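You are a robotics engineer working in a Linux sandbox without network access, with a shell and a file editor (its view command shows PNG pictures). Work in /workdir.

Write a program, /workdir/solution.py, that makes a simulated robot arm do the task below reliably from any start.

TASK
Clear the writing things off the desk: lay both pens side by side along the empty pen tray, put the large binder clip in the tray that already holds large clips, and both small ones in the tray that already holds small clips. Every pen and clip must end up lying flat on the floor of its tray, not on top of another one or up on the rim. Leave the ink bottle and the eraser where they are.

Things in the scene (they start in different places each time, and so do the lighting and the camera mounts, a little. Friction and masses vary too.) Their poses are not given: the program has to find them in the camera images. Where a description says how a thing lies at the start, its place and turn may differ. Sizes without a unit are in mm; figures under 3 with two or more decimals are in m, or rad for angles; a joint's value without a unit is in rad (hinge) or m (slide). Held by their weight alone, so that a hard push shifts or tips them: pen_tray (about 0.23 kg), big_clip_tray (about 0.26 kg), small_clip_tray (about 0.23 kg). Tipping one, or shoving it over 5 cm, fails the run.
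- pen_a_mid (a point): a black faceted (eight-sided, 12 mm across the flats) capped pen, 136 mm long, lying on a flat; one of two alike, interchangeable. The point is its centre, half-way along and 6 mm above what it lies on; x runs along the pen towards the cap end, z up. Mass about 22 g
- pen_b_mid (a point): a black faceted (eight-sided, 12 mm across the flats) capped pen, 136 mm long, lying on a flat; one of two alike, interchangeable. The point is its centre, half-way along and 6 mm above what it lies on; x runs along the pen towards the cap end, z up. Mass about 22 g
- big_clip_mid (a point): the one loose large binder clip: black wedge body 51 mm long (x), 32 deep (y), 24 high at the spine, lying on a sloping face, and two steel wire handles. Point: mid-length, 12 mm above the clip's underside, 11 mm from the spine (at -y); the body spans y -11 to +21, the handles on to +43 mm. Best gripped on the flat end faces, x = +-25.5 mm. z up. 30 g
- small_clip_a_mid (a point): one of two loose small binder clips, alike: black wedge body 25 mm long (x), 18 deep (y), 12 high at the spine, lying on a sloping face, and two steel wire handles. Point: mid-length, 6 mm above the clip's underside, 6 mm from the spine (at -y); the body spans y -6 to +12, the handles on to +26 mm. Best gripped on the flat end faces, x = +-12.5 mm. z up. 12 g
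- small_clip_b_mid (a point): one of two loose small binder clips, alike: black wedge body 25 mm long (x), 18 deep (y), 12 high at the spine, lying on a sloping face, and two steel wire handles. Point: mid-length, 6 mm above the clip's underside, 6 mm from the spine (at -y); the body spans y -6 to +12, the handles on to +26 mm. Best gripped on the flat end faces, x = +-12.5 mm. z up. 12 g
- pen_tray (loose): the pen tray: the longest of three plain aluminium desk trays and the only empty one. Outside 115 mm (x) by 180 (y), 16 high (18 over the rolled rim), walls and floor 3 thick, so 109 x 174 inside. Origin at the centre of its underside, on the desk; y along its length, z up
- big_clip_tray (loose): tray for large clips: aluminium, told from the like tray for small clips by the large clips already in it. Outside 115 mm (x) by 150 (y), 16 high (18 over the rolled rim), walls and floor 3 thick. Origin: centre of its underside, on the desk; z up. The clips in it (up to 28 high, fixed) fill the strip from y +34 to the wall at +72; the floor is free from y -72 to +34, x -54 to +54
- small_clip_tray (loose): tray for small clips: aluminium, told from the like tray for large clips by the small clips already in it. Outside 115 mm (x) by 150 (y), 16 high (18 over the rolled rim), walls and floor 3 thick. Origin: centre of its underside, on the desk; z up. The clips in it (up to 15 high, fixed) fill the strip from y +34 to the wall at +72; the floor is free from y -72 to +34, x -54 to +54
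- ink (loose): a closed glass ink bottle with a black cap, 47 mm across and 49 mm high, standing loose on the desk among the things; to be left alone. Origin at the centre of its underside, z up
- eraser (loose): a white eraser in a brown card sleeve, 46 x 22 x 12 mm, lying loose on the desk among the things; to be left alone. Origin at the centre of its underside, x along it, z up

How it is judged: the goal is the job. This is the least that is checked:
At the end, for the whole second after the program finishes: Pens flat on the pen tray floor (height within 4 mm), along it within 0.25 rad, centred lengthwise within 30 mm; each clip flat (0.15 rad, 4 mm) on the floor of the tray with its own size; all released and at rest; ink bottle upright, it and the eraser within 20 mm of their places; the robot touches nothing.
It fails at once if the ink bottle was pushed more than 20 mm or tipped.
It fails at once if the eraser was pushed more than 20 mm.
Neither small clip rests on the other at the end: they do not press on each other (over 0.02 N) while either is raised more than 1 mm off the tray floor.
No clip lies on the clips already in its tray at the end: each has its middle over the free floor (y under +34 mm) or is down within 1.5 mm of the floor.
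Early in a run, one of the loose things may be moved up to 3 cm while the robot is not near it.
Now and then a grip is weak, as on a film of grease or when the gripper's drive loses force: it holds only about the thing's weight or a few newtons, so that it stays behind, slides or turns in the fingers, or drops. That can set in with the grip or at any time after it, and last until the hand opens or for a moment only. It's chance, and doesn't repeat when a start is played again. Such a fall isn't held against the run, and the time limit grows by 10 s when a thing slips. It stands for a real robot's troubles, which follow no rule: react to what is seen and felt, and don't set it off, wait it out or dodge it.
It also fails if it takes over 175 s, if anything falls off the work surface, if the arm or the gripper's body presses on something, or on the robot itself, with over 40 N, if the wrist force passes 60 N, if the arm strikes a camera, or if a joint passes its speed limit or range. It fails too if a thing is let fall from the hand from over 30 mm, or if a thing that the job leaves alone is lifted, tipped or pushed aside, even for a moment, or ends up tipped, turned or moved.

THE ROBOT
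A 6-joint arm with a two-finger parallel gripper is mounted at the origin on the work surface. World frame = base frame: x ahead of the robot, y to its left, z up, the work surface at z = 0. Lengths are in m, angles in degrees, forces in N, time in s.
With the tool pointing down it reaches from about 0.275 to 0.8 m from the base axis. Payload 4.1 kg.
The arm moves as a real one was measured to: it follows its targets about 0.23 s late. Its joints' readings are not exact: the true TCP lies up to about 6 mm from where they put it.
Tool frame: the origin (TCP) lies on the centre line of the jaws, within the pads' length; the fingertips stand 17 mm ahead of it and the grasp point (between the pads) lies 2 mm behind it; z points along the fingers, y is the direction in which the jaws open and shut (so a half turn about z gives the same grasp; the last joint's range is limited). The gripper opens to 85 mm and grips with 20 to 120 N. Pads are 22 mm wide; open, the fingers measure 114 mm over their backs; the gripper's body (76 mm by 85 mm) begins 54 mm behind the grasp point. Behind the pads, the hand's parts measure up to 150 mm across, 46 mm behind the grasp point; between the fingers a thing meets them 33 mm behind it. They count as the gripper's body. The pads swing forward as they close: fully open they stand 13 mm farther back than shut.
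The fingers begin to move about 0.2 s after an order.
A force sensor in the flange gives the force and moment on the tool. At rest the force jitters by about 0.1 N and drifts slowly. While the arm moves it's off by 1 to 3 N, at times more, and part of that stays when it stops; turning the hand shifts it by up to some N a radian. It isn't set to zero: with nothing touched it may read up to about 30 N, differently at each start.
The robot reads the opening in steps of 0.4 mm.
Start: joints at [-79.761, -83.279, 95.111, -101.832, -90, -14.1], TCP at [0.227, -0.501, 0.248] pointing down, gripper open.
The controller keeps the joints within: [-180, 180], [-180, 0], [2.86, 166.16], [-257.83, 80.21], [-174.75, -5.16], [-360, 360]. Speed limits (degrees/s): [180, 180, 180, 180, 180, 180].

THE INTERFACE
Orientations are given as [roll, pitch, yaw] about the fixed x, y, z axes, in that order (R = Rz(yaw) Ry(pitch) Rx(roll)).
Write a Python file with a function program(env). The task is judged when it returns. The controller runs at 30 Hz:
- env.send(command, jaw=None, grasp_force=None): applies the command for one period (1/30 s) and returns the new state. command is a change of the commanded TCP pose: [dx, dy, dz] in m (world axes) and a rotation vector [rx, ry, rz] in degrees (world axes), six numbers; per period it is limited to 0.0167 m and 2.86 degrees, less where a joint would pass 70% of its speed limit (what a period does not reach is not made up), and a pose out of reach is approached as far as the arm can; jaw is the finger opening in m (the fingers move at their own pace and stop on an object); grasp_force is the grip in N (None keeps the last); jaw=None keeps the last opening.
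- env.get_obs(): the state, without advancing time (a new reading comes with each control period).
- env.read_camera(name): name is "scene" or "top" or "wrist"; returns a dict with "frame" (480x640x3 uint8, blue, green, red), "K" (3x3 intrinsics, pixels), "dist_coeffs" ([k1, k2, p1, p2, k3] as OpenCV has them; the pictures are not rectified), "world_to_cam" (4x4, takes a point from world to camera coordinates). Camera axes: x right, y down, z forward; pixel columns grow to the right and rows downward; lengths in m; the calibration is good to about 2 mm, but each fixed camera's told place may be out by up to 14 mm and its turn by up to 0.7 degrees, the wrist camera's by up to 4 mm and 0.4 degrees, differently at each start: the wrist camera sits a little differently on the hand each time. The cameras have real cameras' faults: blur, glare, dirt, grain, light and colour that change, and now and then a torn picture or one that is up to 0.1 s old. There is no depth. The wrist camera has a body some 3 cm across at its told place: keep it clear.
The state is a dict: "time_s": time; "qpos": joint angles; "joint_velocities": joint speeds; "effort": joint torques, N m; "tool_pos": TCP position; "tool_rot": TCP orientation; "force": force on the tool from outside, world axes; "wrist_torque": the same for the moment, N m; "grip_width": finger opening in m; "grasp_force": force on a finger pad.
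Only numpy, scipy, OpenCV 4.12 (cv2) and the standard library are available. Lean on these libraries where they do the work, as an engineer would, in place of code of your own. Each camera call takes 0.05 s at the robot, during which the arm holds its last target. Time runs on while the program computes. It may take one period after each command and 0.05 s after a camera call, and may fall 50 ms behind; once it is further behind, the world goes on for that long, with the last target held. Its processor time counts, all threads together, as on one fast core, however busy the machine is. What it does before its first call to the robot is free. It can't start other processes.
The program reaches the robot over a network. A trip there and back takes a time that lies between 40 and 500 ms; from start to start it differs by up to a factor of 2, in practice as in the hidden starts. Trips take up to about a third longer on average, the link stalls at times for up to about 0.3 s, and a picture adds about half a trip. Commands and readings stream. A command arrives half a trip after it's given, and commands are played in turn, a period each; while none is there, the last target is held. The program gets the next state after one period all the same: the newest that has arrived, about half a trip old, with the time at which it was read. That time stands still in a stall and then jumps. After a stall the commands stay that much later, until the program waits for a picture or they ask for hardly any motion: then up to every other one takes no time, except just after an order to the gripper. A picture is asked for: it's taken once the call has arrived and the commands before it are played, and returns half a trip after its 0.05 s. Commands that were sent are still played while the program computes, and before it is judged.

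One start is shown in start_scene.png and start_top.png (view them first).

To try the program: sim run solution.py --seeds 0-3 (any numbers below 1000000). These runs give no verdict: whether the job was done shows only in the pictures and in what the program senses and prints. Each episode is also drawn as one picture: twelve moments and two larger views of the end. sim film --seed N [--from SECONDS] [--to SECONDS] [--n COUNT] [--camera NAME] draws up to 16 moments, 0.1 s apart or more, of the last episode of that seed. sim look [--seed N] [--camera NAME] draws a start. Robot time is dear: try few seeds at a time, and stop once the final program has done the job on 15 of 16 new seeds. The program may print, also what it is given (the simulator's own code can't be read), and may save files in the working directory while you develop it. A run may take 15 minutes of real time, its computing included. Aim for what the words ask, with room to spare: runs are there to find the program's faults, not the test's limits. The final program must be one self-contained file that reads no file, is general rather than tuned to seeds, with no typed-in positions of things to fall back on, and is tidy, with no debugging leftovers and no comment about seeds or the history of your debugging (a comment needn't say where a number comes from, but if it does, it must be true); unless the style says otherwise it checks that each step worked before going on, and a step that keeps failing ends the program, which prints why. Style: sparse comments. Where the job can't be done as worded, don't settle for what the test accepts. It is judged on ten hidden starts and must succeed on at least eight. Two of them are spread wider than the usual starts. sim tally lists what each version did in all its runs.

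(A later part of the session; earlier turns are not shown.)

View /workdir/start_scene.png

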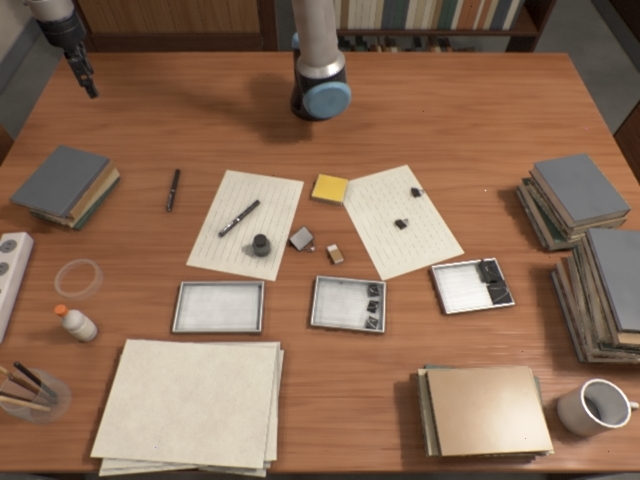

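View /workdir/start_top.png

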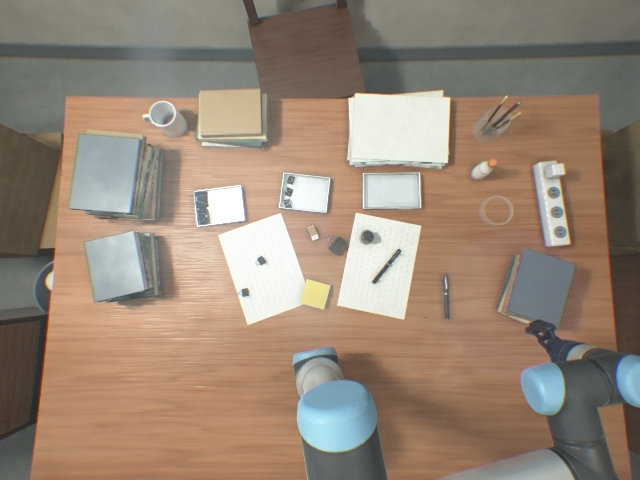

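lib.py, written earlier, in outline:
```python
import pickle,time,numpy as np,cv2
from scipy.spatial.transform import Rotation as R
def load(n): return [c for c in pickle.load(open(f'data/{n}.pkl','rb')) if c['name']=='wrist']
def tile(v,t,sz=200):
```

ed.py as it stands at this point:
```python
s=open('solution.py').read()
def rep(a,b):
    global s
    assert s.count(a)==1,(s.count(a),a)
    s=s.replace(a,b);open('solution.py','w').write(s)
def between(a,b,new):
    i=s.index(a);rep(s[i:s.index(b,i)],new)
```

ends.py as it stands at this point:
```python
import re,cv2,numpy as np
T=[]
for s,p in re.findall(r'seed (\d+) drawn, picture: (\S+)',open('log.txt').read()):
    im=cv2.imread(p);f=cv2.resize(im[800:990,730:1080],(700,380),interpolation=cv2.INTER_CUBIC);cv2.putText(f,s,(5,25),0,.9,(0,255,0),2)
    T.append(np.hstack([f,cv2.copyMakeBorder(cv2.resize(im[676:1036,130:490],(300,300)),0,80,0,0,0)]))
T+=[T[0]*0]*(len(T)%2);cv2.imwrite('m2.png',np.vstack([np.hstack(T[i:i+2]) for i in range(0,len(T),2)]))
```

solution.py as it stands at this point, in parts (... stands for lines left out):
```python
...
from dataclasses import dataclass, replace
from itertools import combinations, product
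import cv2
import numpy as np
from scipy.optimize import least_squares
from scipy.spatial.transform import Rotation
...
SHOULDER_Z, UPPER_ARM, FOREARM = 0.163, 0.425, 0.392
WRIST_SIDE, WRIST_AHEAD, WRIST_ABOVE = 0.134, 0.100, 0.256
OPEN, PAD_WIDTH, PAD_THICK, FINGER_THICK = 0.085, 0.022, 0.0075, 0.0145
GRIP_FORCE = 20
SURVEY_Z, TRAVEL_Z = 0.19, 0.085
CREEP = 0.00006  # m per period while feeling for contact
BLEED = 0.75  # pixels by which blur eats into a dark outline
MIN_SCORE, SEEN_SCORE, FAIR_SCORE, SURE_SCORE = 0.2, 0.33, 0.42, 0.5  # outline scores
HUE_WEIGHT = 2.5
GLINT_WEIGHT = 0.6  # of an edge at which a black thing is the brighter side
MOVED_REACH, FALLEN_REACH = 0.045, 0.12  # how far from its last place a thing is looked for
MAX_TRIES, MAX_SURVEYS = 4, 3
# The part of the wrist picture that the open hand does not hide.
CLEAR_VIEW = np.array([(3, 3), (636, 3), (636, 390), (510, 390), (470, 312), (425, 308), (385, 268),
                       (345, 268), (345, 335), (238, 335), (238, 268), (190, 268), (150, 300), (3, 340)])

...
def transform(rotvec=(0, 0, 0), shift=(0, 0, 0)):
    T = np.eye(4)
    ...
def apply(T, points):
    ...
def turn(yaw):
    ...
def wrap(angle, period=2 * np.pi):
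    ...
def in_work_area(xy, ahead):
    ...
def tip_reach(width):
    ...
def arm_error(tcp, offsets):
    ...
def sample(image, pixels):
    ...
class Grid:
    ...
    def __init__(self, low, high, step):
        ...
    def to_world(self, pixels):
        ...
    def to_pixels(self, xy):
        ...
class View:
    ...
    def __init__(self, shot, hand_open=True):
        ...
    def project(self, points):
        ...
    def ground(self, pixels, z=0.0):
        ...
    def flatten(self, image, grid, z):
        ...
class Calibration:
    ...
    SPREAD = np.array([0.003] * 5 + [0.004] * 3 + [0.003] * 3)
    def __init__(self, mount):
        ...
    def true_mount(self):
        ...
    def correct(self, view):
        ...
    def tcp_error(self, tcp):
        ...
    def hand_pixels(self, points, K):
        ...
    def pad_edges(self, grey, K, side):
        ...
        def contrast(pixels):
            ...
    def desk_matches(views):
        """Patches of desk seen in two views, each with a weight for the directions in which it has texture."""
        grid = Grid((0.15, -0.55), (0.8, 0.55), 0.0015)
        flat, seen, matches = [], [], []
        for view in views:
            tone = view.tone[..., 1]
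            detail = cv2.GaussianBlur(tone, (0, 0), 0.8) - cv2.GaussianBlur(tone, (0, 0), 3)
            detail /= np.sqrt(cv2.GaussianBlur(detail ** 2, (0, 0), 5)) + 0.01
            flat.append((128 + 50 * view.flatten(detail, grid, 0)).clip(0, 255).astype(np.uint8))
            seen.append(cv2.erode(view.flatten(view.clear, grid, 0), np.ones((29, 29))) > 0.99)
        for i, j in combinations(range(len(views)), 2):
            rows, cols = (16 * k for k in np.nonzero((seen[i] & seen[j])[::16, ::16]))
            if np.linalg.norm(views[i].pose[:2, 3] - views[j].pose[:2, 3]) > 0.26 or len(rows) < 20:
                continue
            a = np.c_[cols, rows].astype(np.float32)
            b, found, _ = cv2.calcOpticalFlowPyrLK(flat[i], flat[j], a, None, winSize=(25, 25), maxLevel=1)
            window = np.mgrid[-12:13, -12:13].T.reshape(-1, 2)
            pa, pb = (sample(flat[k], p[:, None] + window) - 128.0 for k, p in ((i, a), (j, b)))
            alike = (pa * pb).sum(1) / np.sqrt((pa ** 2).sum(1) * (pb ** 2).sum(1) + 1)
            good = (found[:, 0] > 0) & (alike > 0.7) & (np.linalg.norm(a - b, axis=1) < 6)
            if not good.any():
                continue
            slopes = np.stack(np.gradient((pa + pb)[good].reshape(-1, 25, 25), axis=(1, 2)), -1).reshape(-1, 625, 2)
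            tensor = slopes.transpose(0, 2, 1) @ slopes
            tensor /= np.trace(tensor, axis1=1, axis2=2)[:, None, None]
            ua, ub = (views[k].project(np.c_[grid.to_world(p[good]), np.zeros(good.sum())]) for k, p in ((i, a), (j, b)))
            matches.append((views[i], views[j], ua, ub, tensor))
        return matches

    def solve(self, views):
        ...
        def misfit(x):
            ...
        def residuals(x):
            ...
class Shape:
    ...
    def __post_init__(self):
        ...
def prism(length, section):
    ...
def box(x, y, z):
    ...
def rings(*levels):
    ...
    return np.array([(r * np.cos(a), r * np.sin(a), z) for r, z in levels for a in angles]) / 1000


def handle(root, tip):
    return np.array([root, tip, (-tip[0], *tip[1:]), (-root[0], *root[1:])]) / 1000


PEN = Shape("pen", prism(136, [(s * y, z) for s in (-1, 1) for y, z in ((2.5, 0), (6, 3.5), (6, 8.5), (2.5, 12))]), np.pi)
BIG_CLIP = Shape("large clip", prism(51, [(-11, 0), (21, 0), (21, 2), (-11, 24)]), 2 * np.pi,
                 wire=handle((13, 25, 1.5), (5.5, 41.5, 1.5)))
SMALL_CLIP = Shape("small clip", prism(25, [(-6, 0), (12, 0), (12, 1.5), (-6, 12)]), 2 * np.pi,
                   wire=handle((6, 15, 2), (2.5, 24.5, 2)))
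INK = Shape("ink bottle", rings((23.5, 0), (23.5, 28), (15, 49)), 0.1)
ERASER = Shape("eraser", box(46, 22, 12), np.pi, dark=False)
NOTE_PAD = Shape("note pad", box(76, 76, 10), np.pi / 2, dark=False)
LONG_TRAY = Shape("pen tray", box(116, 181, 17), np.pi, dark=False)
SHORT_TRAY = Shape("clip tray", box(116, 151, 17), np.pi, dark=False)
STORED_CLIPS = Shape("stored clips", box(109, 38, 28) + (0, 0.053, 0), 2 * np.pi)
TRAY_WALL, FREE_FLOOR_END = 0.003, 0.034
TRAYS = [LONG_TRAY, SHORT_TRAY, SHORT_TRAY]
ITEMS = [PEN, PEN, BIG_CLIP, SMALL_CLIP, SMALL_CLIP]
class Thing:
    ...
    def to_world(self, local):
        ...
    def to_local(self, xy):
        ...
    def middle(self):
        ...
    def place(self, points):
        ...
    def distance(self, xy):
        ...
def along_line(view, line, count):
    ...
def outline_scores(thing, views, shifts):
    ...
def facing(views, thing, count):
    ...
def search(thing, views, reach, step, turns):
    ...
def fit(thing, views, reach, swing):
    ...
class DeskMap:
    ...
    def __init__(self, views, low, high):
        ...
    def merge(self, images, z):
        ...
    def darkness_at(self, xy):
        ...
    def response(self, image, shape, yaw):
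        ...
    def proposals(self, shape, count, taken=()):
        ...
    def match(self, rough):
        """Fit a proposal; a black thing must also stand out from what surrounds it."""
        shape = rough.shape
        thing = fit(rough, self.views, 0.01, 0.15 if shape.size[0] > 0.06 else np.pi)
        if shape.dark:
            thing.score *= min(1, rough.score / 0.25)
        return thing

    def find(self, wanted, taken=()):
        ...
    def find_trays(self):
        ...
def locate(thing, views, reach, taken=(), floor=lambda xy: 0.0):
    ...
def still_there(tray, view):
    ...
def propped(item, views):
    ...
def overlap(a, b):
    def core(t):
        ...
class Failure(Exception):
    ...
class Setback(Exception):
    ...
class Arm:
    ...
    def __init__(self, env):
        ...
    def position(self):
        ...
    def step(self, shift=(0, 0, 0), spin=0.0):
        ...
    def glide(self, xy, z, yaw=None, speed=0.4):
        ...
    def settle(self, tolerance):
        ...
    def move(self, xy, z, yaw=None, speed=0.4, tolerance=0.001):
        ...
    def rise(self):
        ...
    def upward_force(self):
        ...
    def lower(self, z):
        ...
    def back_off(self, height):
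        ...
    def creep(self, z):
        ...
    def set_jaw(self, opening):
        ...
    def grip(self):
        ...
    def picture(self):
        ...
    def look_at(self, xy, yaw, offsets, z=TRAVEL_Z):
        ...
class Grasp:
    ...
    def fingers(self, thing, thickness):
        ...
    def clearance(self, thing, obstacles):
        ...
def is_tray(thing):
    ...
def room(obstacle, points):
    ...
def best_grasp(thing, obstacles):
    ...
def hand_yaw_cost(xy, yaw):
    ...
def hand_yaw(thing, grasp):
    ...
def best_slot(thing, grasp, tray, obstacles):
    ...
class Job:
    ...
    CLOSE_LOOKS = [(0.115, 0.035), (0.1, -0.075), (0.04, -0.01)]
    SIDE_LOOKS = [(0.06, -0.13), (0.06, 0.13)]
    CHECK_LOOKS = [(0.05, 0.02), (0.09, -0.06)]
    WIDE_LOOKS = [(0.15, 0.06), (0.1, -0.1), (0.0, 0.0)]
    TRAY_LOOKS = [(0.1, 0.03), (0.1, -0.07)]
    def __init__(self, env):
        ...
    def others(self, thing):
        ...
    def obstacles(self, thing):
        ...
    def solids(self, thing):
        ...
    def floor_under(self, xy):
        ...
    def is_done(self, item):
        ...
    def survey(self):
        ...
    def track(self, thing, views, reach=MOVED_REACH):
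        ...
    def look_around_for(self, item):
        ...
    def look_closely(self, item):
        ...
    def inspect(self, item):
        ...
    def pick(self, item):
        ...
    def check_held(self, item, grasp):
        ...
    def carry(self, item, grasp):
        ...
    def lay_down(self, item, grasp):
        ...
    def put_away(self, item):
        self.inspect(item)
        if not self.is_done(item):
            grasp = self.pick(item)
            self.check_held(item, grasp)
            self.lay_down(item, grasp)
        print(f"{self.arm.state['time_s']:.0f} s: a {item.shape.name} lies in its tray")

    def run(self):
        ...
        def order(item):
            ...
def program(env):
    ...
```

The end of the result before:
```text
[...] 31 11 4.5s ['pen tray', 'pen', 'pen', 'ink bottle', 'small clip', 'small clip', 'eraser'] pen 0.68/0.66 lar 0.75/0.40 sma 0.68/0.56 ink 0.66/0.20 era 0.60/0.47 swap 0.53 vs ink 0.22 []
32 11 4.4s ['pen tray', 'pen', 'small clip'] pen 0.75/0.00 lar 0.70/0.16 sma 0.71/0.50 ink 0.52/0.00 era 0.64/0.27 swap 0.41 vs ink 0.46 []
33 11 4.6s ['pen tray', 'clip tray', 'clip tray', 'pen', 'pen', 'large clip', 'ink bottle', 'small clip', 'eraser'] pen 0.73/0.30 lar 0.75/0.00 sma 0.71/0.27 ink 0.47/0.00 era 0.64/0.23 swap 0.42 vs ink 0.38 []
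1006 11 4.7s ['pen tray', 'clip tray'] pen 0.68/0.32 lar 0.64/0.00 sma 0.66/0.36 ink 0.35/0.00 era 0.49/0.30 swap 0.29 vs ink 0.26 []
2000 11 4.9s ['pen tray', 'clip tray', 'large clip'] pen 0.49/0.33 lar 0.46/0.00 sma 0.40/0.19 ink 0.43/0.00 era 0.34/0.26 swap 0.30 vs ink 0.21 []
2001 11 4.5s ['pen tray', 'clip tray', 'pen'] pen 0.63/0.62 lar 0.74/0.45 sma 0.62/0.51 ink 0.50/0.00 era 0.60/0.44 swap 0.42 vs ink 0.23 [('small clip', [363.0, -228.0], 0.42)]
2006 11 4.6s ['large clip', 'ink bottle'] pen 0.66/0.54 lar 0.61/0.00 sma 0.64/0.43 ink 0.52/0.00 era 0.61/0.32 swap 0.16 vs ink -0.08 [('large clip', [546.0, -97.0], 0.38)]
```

```bash
cd /workdir; sed -i 's/^GLINT_WEIGHT = 0.6/GLINT_WEIGHT = 0.5/' solution.py; cat > c2.py <<'E'
from lib import *
import solution as S,sys
from solution import *
from multiprocessing import Pool
log=[];m0=DeskMap.match
def m(s,r):t=m0(s,r);t.r=r.score;log.append(t);return t
DeskMap.match=m
def f(n):
    E=replay(n);V=E[0][1];Calibration(MOUNT).solve(V);log.clear();M=DeskMap(V,(.17,-.57),(.82,.57));T=M.find_trays();A=list(T.values())
    for g in ([PEN,PEN,BIG_CLIP,INK],[NOTE_PAD],[SMALL_CLIP]*2+[ERASER]):A+=M.find(g,A)
    ch=[a.shape.name for a in A if not any(b.shape is a.shape and np.linalg.norm(a.xy-b.xy)<.008 for b in E[0][2])]
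    B,I=[next(a for a in A if a.shape is s) for s in (BIG_CLIP,INK)];x=lambda s,o:max([t.score for t in log if t.shape is s and overlap(t,o)],default=0)
    o=f'{n} {len(A)} {ch} swap %.2f'%(B.score+I.score-x(INK,B)-x(BIG_CLIP,I))
    for sh in (PEN,BIG_CLIP,SMALL_CLIP,ERASER):
        lo=min(t.score for t in A if t.shape is sh);o+=' | %s %.2f r%.2f'%(sh.name[:3],lo,min(t.r for t in A if t.shape is sh))
        for t in log:
            if t.shape is sh and t.score>lo-.22 and not any(overlap(t,a) for a in A):o+=' F%s %.2f r%.2f'%((t.xy*1e3).astype(int),t.score,t.r)
    return o
print(*Pool(4).map(f,(2,5,6,7,8,10,11,20,21,22,30,31,32,33,1006,2000,2001,2006)),sep='\n')
E
OMP_NUM_THREADS=1 python3 c2.py
```

```text
2 11 [] swap 0.53 | pen 0.60 r0.38 | lar 0.59 r0.32 | sma 0.54 r0.42 | era 0.58 r0.20
5 11 [] swap 0.64 | pen 0.72 r0.53 | lar 0.73 r0.72 | sma 0.76 r0.56 | era 0.55 r0.23 F[583 -89] 0.35 r0.15 F[582 -89] 0.35 r0.13
6 11 ['pen tray'] swap 0.61 | pen 0.58 r0.54 | lar 0.71 r0.62 | sma 0.63 r0.39 | era 0.64 r0.19
7 11 [] swap 0.57 | pen 0.72 r0.66 F[600   6] 0.63 r0.22 | lar 0.76 r0.37 | sma 0.66 r0.45 | era 0.68 r0.30
8 11 ['eraser'] swap 0.49 | pen 0.67 r0.37 | lar 0.68 r0.36 | sma 0.67 r0.38 | era 0.58 r0.14
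10 11 [] swap 0.80 | pen 0.67 r0.56 | lar 0.89 r0.60 | sma 0.59 r0.44 F[375 -27] 0.41 r0.25 | era 0.50 r0.14
11 11 [] swap 0.78 | pen 0.69 r0.53 | lar 0.87 r0.61 | sma 0.66 r0.32 | era 0.69 r0.24
20 11 [] swap 0.63 | pen 0.73 r0.61 | lar 0.72 r0.58 | sma 0.77 r0.47 | era 0.54 r0.20
21 11 [] swap 0.64 | pen 0.78 r0.65 | lar 0.87 r0.56 | sma 0.74 r0.51 | era 0.60 r0.26
22 11 [] swap 0.70 | pen 0.70 r0.67 | lar 0.88 r0.66 | sma 0.81 r0.48 | era 0.70 r0.33
30 11 [] swap 0.57 | pen 0.72 r0.54 | lar 0.76 r0.47 | sma 0.79 r0.56 | era 0.49 r0.18
31 11 [] swap 0.64 | pen 0.66 r0.55 F[ 618 -108] 0.65 r0.24 | lar 0.77 r0.42 | sma 0.73 r0.47 | era 0.71 r0.27
32 11 [] swap 0.67 | pen 0.73 r0.59 | lar 0.90 r0.70 | sma 0.74 r0.46 | era 0.69 r0.28
33 11 [] swap 0.53 | pen 0.72 r0.60 | lar 0.81 r0.59 | sma 0.75 r0.57 | era 0.65 r0.25
1006 11 [] swap 0.28 | pen 0.68 r0.54 | lar 0.63 r0.42 | sma 0.68 r0.39 | era 0.49 r0.21 F[404 317] 0.36 r0.17
2000 11 ['large clip'] swap 0.43 | pen 0.54 r0.50 | lar 0.50 r0.25 | sma 0.49 r0.38 | era 0.38 r0.17 F[ 557 -165] 0.26 r0.14 F[ 431 -248] 0.20 r0.12
2001 11 [] swap 0.59 | pen 0.63 r0.57 F[ 564 -327] 0.57 r0.29 F[542 360] 0.54 r0.29 | lar 0.86 r0.64 | sma 0.64 r0.53 | era 0.70 r0.29
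2006 11 ['large clip', 'ink bottle'] swap 0.38 | pen 0.69 r0.55 | lar 0.76 r0.33 | sma 0.67 r0.36 | era 0.67 r0.17
```

```bash
cd /workdir; python3 - <<'E'
from ed import *
rep("rough.score / 0.25)","rough.score / (0.42 if shape is PEN else 0.25))")
rep('''            ua, ub = (views[k].project(np.c_[grid.to_world(p[good]), np.zeros(good.sum())]) for k, p in ((i, a), (j, b)))
''','''            ua, ub = (views[k].project(np.c_[grid.to_world(p[good]), np.zeros(good.sum())])
                      for k, p in ((i, a), (j, b)))
''')
rep("(2.5, 12))]), np.pi)","(2.5, 12))]),\n            np.pi)")
E
md5sum solution.py
sim run solution.py --seeds 3000-3007 > log.txt; cp log.txt final_a.txt; sed 's/peaks (forces[^)]*)//' log.txt | grep -v -e 'lies in its' -e drawn -e printed; python3 ends.py
```

View /workdir/m2.png

```text
67bfdb13e594ec4e56de4ac9fc6b5f4c  solution.py
seed 3000: ran (121.88 s, 5.21 s of it while the program computed)
  : {'wrist_N': 5.2, 'joint_speed': 0.55}
    Done: both pens and all three clips lie in their trays.
seed 3001: ran (124.64 s, 6.03 s of it while the program computed)
  : {'wrist_N': 15.39, 'joint_speed': 0.66}
    33 s: the pen slipped out of the fingers
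    Done: both pens and all three clips lie in their trays.
seed 3002: ran (117.0 s, 5.35 s of it while the program computed)
  : {'wrist_N': 5.1, 'joint_speed': 0.42}
    Done: both pens and all three clips lie in their trays.
seed 3003: ran (118.33 s, 5.51 s of it while the program computed)
  : {'wrist_N': 6.49, 'joint_speed': 0.55}
    Done: both pens and all three clips lie in their trays.
seed 3004: ran (131.62 s, 5.89 s of it while the program computed)
  : {'wrist_N': 10.01, 'joint_speed': 0.57}
    51 s: the small clip slipped out of the fingers
    Done: both pens and all three clips lie in their trays.
seed 3005: ran (122.05 s, 5.28 s of it while the program computed)
  : {'wrist_N': 6.35, 'joint_speed': 0.53}
    Done: both pens and all three clips lie in their trays.
seed 3006: ran (122.92 s, 5.3 s of it while the program computed)
  : {'wrist_N': 6.46, 'joint_speed': 0.69}
    Done: both pens and all three clips lie in their trays.
seed 3007: ran (132.82 s, 6.31 s of it while the program computed)
  : {'wrist_N': 5.93, 'joint_speed': 0.67}
    Done: both pens and all three clips lie in their trays.
8 run
```

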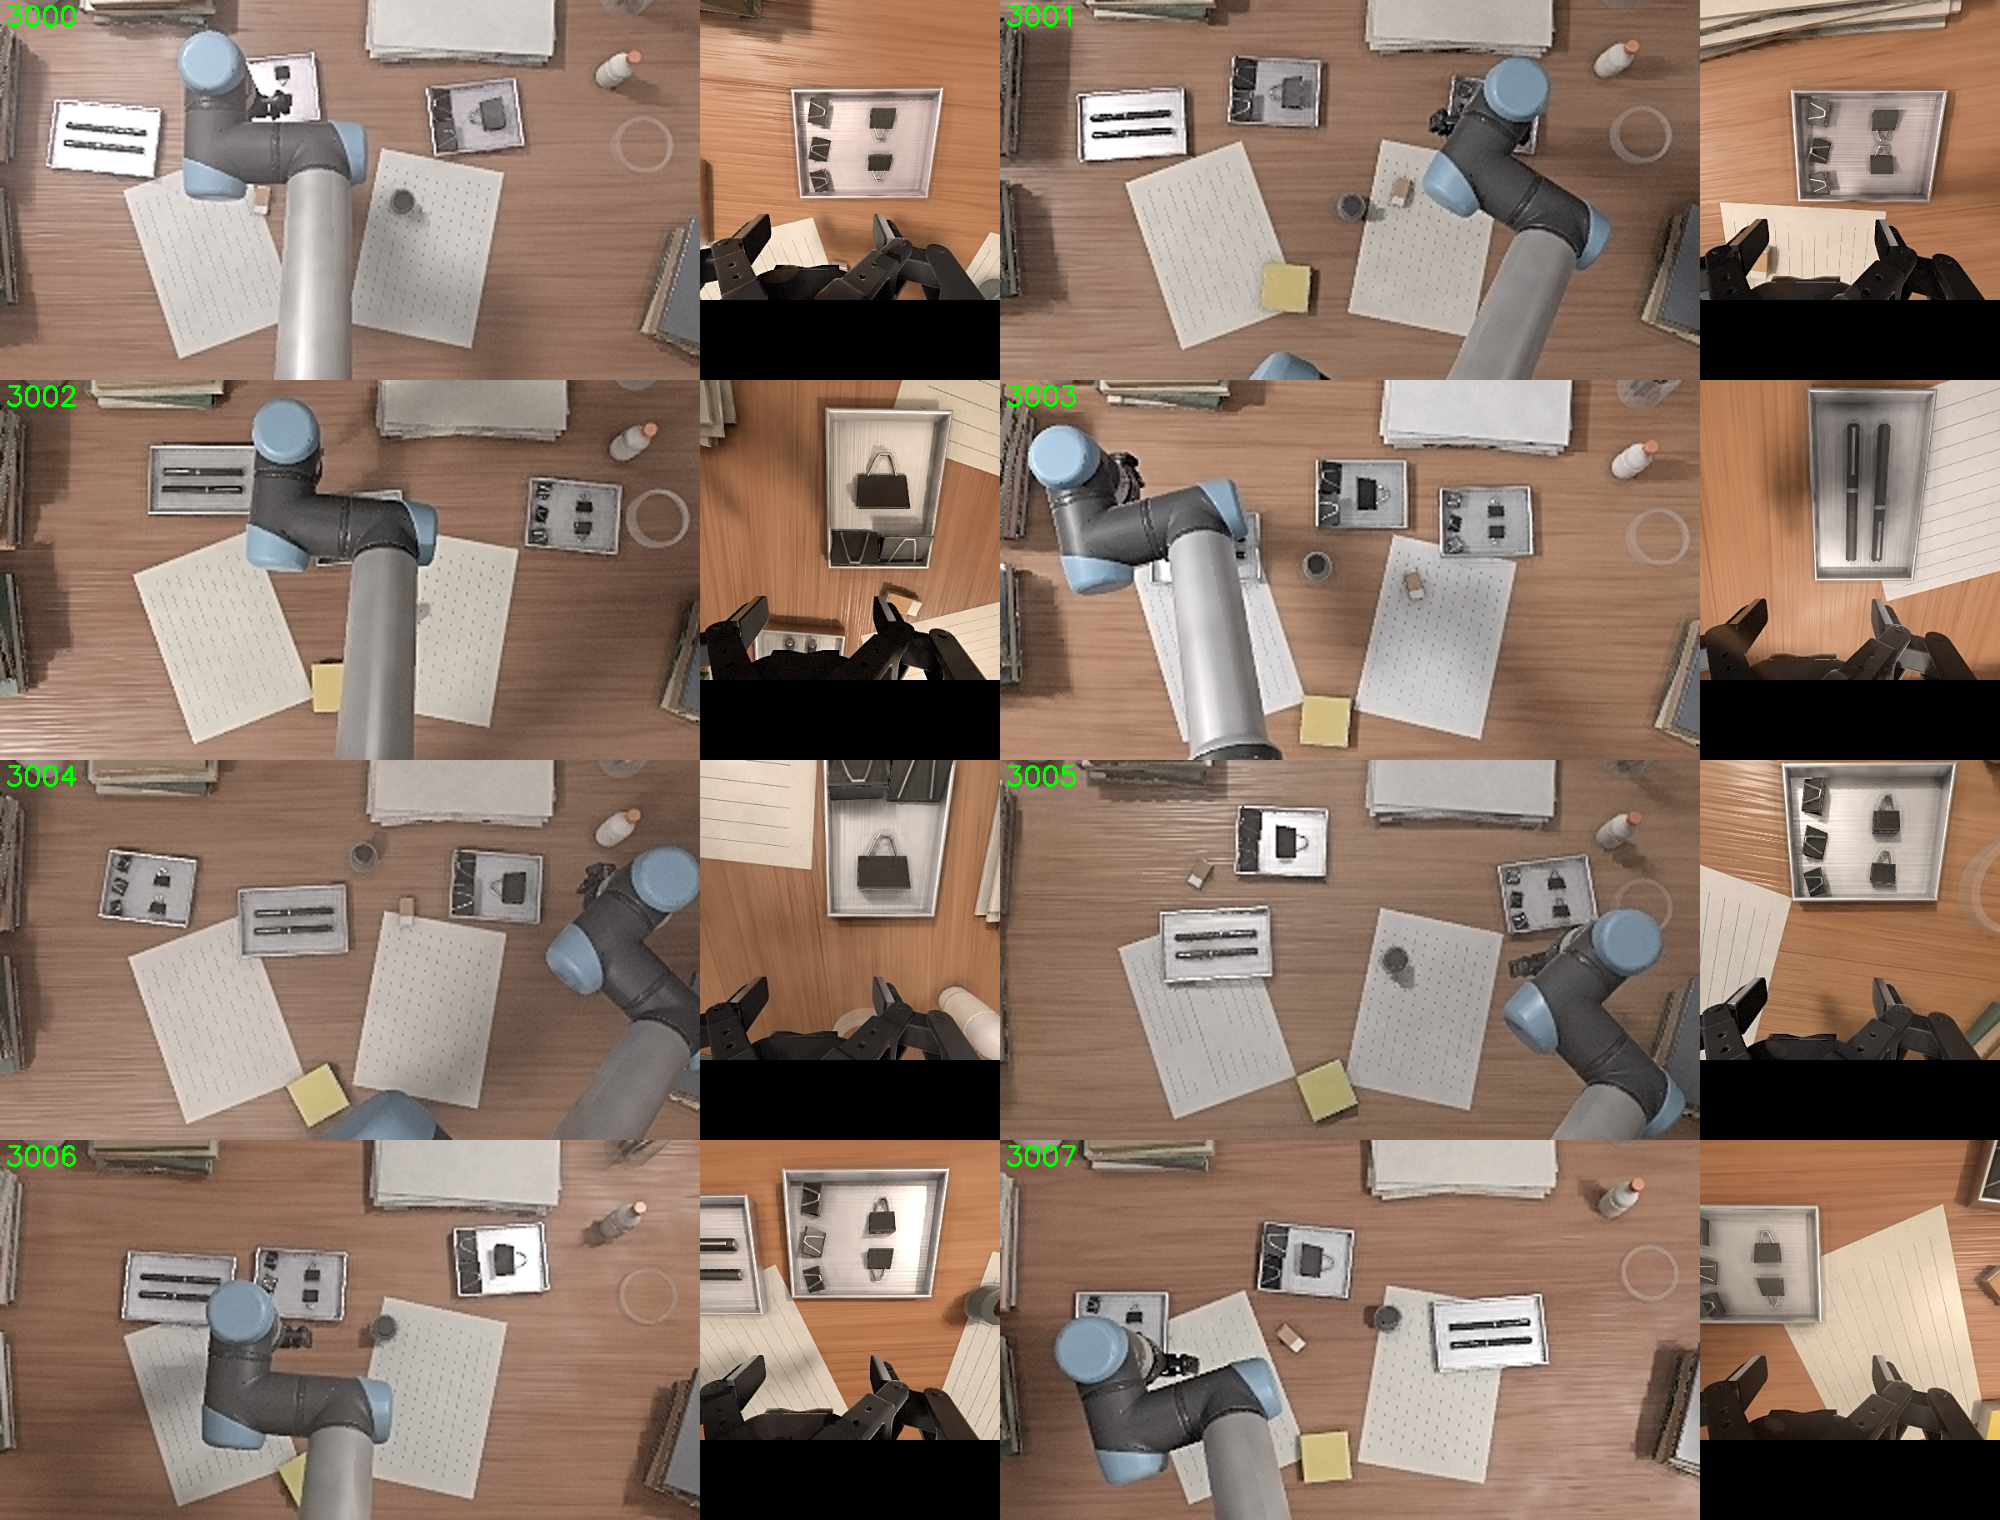

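```bash
cd /workdir; python3 -c "
import cv2,re
p=re.search(r'seed 3001 drawn, picture: (\S+)',open('final_a.txt').read())[1]
cv2.imwrite('m.png',cv2.resize(cv2.imread(p)[775:925,230:440],None,fx=5,fy=5,interpolation=cv2.INTER_CUBIC))"
sim run solution.py --seeds 3008-3015 > log.txt; cp log.txt final_b.txt; sed 's/peaks (forces[^)]*)//' log.txt | grep -v -e 'lies in its' -e drawn -e printed; python3 ends.py
```

View /workdir/m.png

View /workdir/m2.png

```text
seed 3008: ran (133.8 s, 5.8 s of it while the program computed)
  : {'wrist_N': 7.41, 'joint_speed': 0.65}
    74 s: the small clip slipped out of the fingers
    Done: both pens and all three clips lie in their trays.
seed 3009: ran (128.27 s, 5.59 s of it while the program computed)
  : {'wrist_N': 7.63, 'joint_speed': 0.61}
    Done: both pens and all three clips lie in their trays.
seed 3010: ran (123.27 s, 5.59 s of it while the program computed)
  : {'wrist_N': 5.94, 'joint_speed': 0.57}
    Done: both pens and all three clips lie in their trays.
seed 3011: ran (136.23 s, 6.06 s of it while the program computed)
  : {'wrist_N': 7.07, 'joint_speed': 0.62}
    115 s: the small clip slipped out of the fingers
    Done: both pens and all three clips lie in their trays.
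seed 3012: ran (121.77 s, 5.23 s of it while the program computed)
  : {'wrist_N': 6.22, 'joint_speed': 0.68}
    Done: both pens and all three clips lie in their trays.
seed 3013: ran (126.21 s, 5.55 s of it while the program computed)
  : {'wrist_N': 6.4, 'joint_speed': 0.51}
    107 s: the pen slipped out of the fingers
    Done: both pens and all three clips lie in their trays.
seed 3014: ran (120.38 s, 5.22 s of it while the program computed)
  : {'wrist_N': 6.22, 'joint_speed': 0.5}
    Done: both pens and all three clips lie in their trays.
seed 3015: ran (115.23 s, 5.55 s of it while the program computed)
  : {'wrist_N': 14.37, 'joint_speed': 0.52}
    Done: both pens and all three clips lie in their trays.
8 run
```

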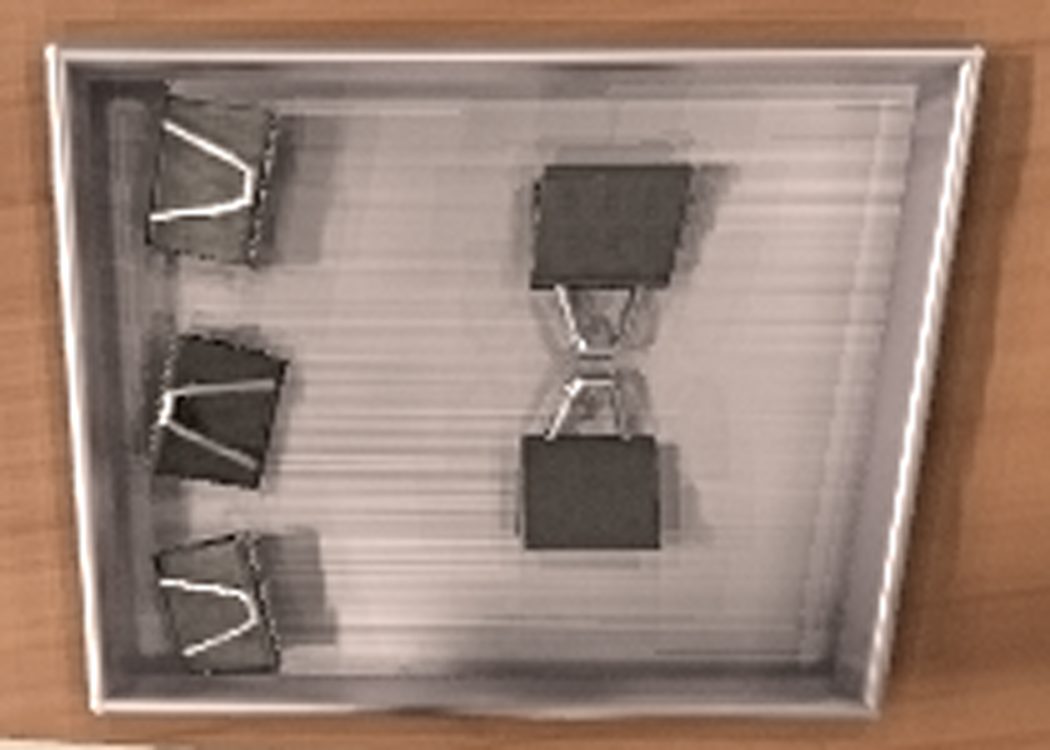

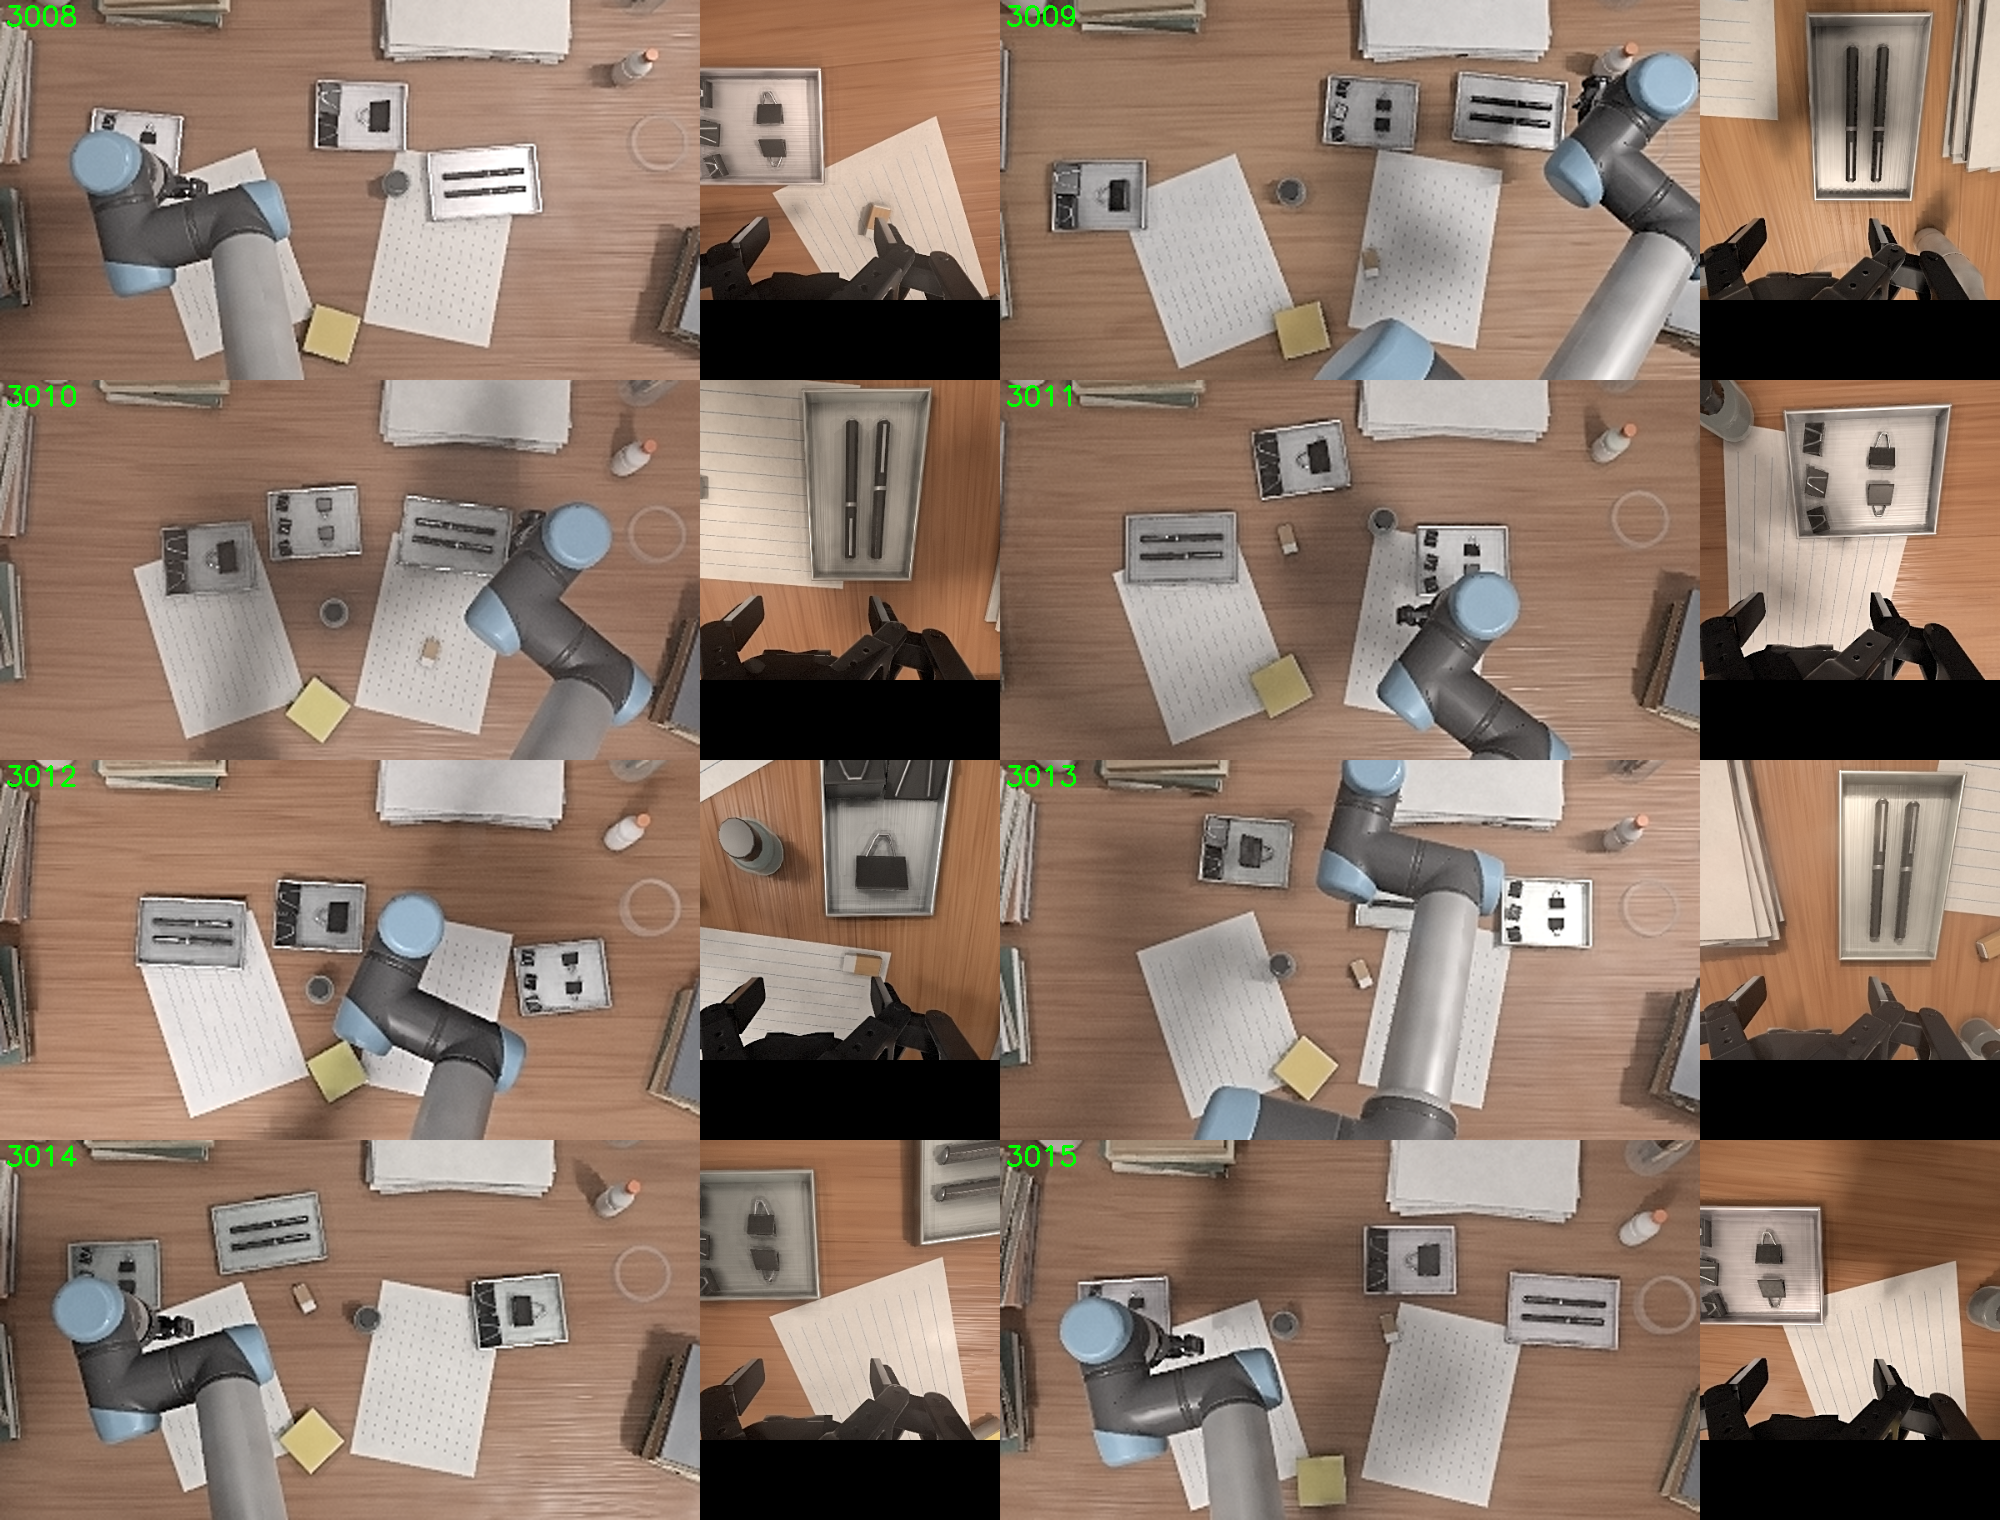

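```bash
cd /workdir; md5sum solution.py; grep -n -i -E 'dbg|seed|pickle|open\(' solution.py; grep -n '#' solution.py; sim tally
```

```text
67bfdb13e594ec4e56de4ac9fc6b5f4c  solution.py
12:# Arm and hand, m.
18:CREEP = 0.00006  # m per period while feeling for contact
19:BLEED = 0.75  # pixels by which blur eats into a dark outline
20:MIN_SCORE, SEEN_SCORE, FAIR_SCORE, SURE_SCORE = 0.2, 0.33, 0.42, 0.5  # outline scores
22:GLINT_WEIGHT = 0.5  # of an edge at which a black thing is the brighter side
23:MOVED_REACH, FALLEN_REACH = 0.045, 0.12  # how far from its last place a thing is looked for
25:# The part of the wrist picture that the open hand does not hide.
30:# ---------------------------------------------------------------- geometry
113:        # Hue counts for more than brightness in outlines, because a shadow changes only the latter.
134:# ---------------------------------------------------------------- calibration
240:# ---------------------------------------------------------------- shapes
320:# ---------------------------------------------------------------- finding things
345:        # An outline that is well supported only in part scores low.
400:        # Red less half of blue is about as bright on wood as on paper.
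494:                # It may have been moved between pictures; the latest ones count.
505:            # The floor shows between small clips; large ones fill the tray's width.
550:# ---------------------------------------------------------------- moving the arm
693:# ---------------------------------------------------------------- planning grasps
772:# ---------------------------------------------------------------- the job
775:    # Where a thing lies, ahead and to the left of the TCP, in each picture of it.
829:            # Later on, an item may have fallen into a tray.
versions 1-2: 7 runs
version 3, p2.py: 3 runs, on seeds 3,6-7; peak wrist force 64 N, highest fall 0 mm, largest shift of a thing to be left alone 0 mm
version 4, p2.py: 1 runs, on seeds 3; peak wrist force 16 N, highest fall 0 mm, largest shift of a thing to be left alone 0 mm
version 5, p3.py: 8 runs, on seeds 2,4,6-7,10,12-14; peak wrist force 2 N, highest fall 0 mm, largest shift of a thing to be left alone 0 mm
version 6, dbg.py: 2 runs, on seeds 2,7; peak wrist force 6 N, highest fall 0 mm, largest shift of a thing to be left alone 0 mm
version 7, dbg.py: 8 runs, on seeds 5-6,8,10-11,20-22; peak wrist force 8 N, highest fall 0 mm, largest shift of a thing to be left alone 0 mm
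version 8, dbg.py: 4 runs, on seeds 30-33; peak wrist force 5 N, highest fall 50 mm, largest shift of a thing to be left alone 0 mm
version 9, dbg.py: 4 runs, on seeds 30-33; peak wrist force 10 N, highest fall 49 mm, largest shift of a thing to be left alone 0 mm
version 10, solution.py: 8 runs, on seeds 1000-1007; peak wrist force 7 N, highest fall 0 mm, largest shift of a thing to be left alone 0 mm
version 11, dbg.py: 2 runs, on seeds 2,1006; peak wrist force 8 N, highest fall 0 mm, largest shift of a thing to be left alone 0 mm
version 12, solution.py: 8 runs, on seeds 2000-2007; peak wrist force 31 N, highest fall 0 mm, largest shift of a thing to be left alone 5 mm
version 13, dbg.py: 3 runs, on seeds 2000-2001,2006; peak wrist force 20 N, highest fall 1 mm, largest shift of a thing to be left alone 5 mm
version 14, solution.py as it stands: 16 runs, on seeds 3000-3015; peak wrist force 15 N, highest fall 0 mm, largest shift of a thing to be left alone 0 mm
```

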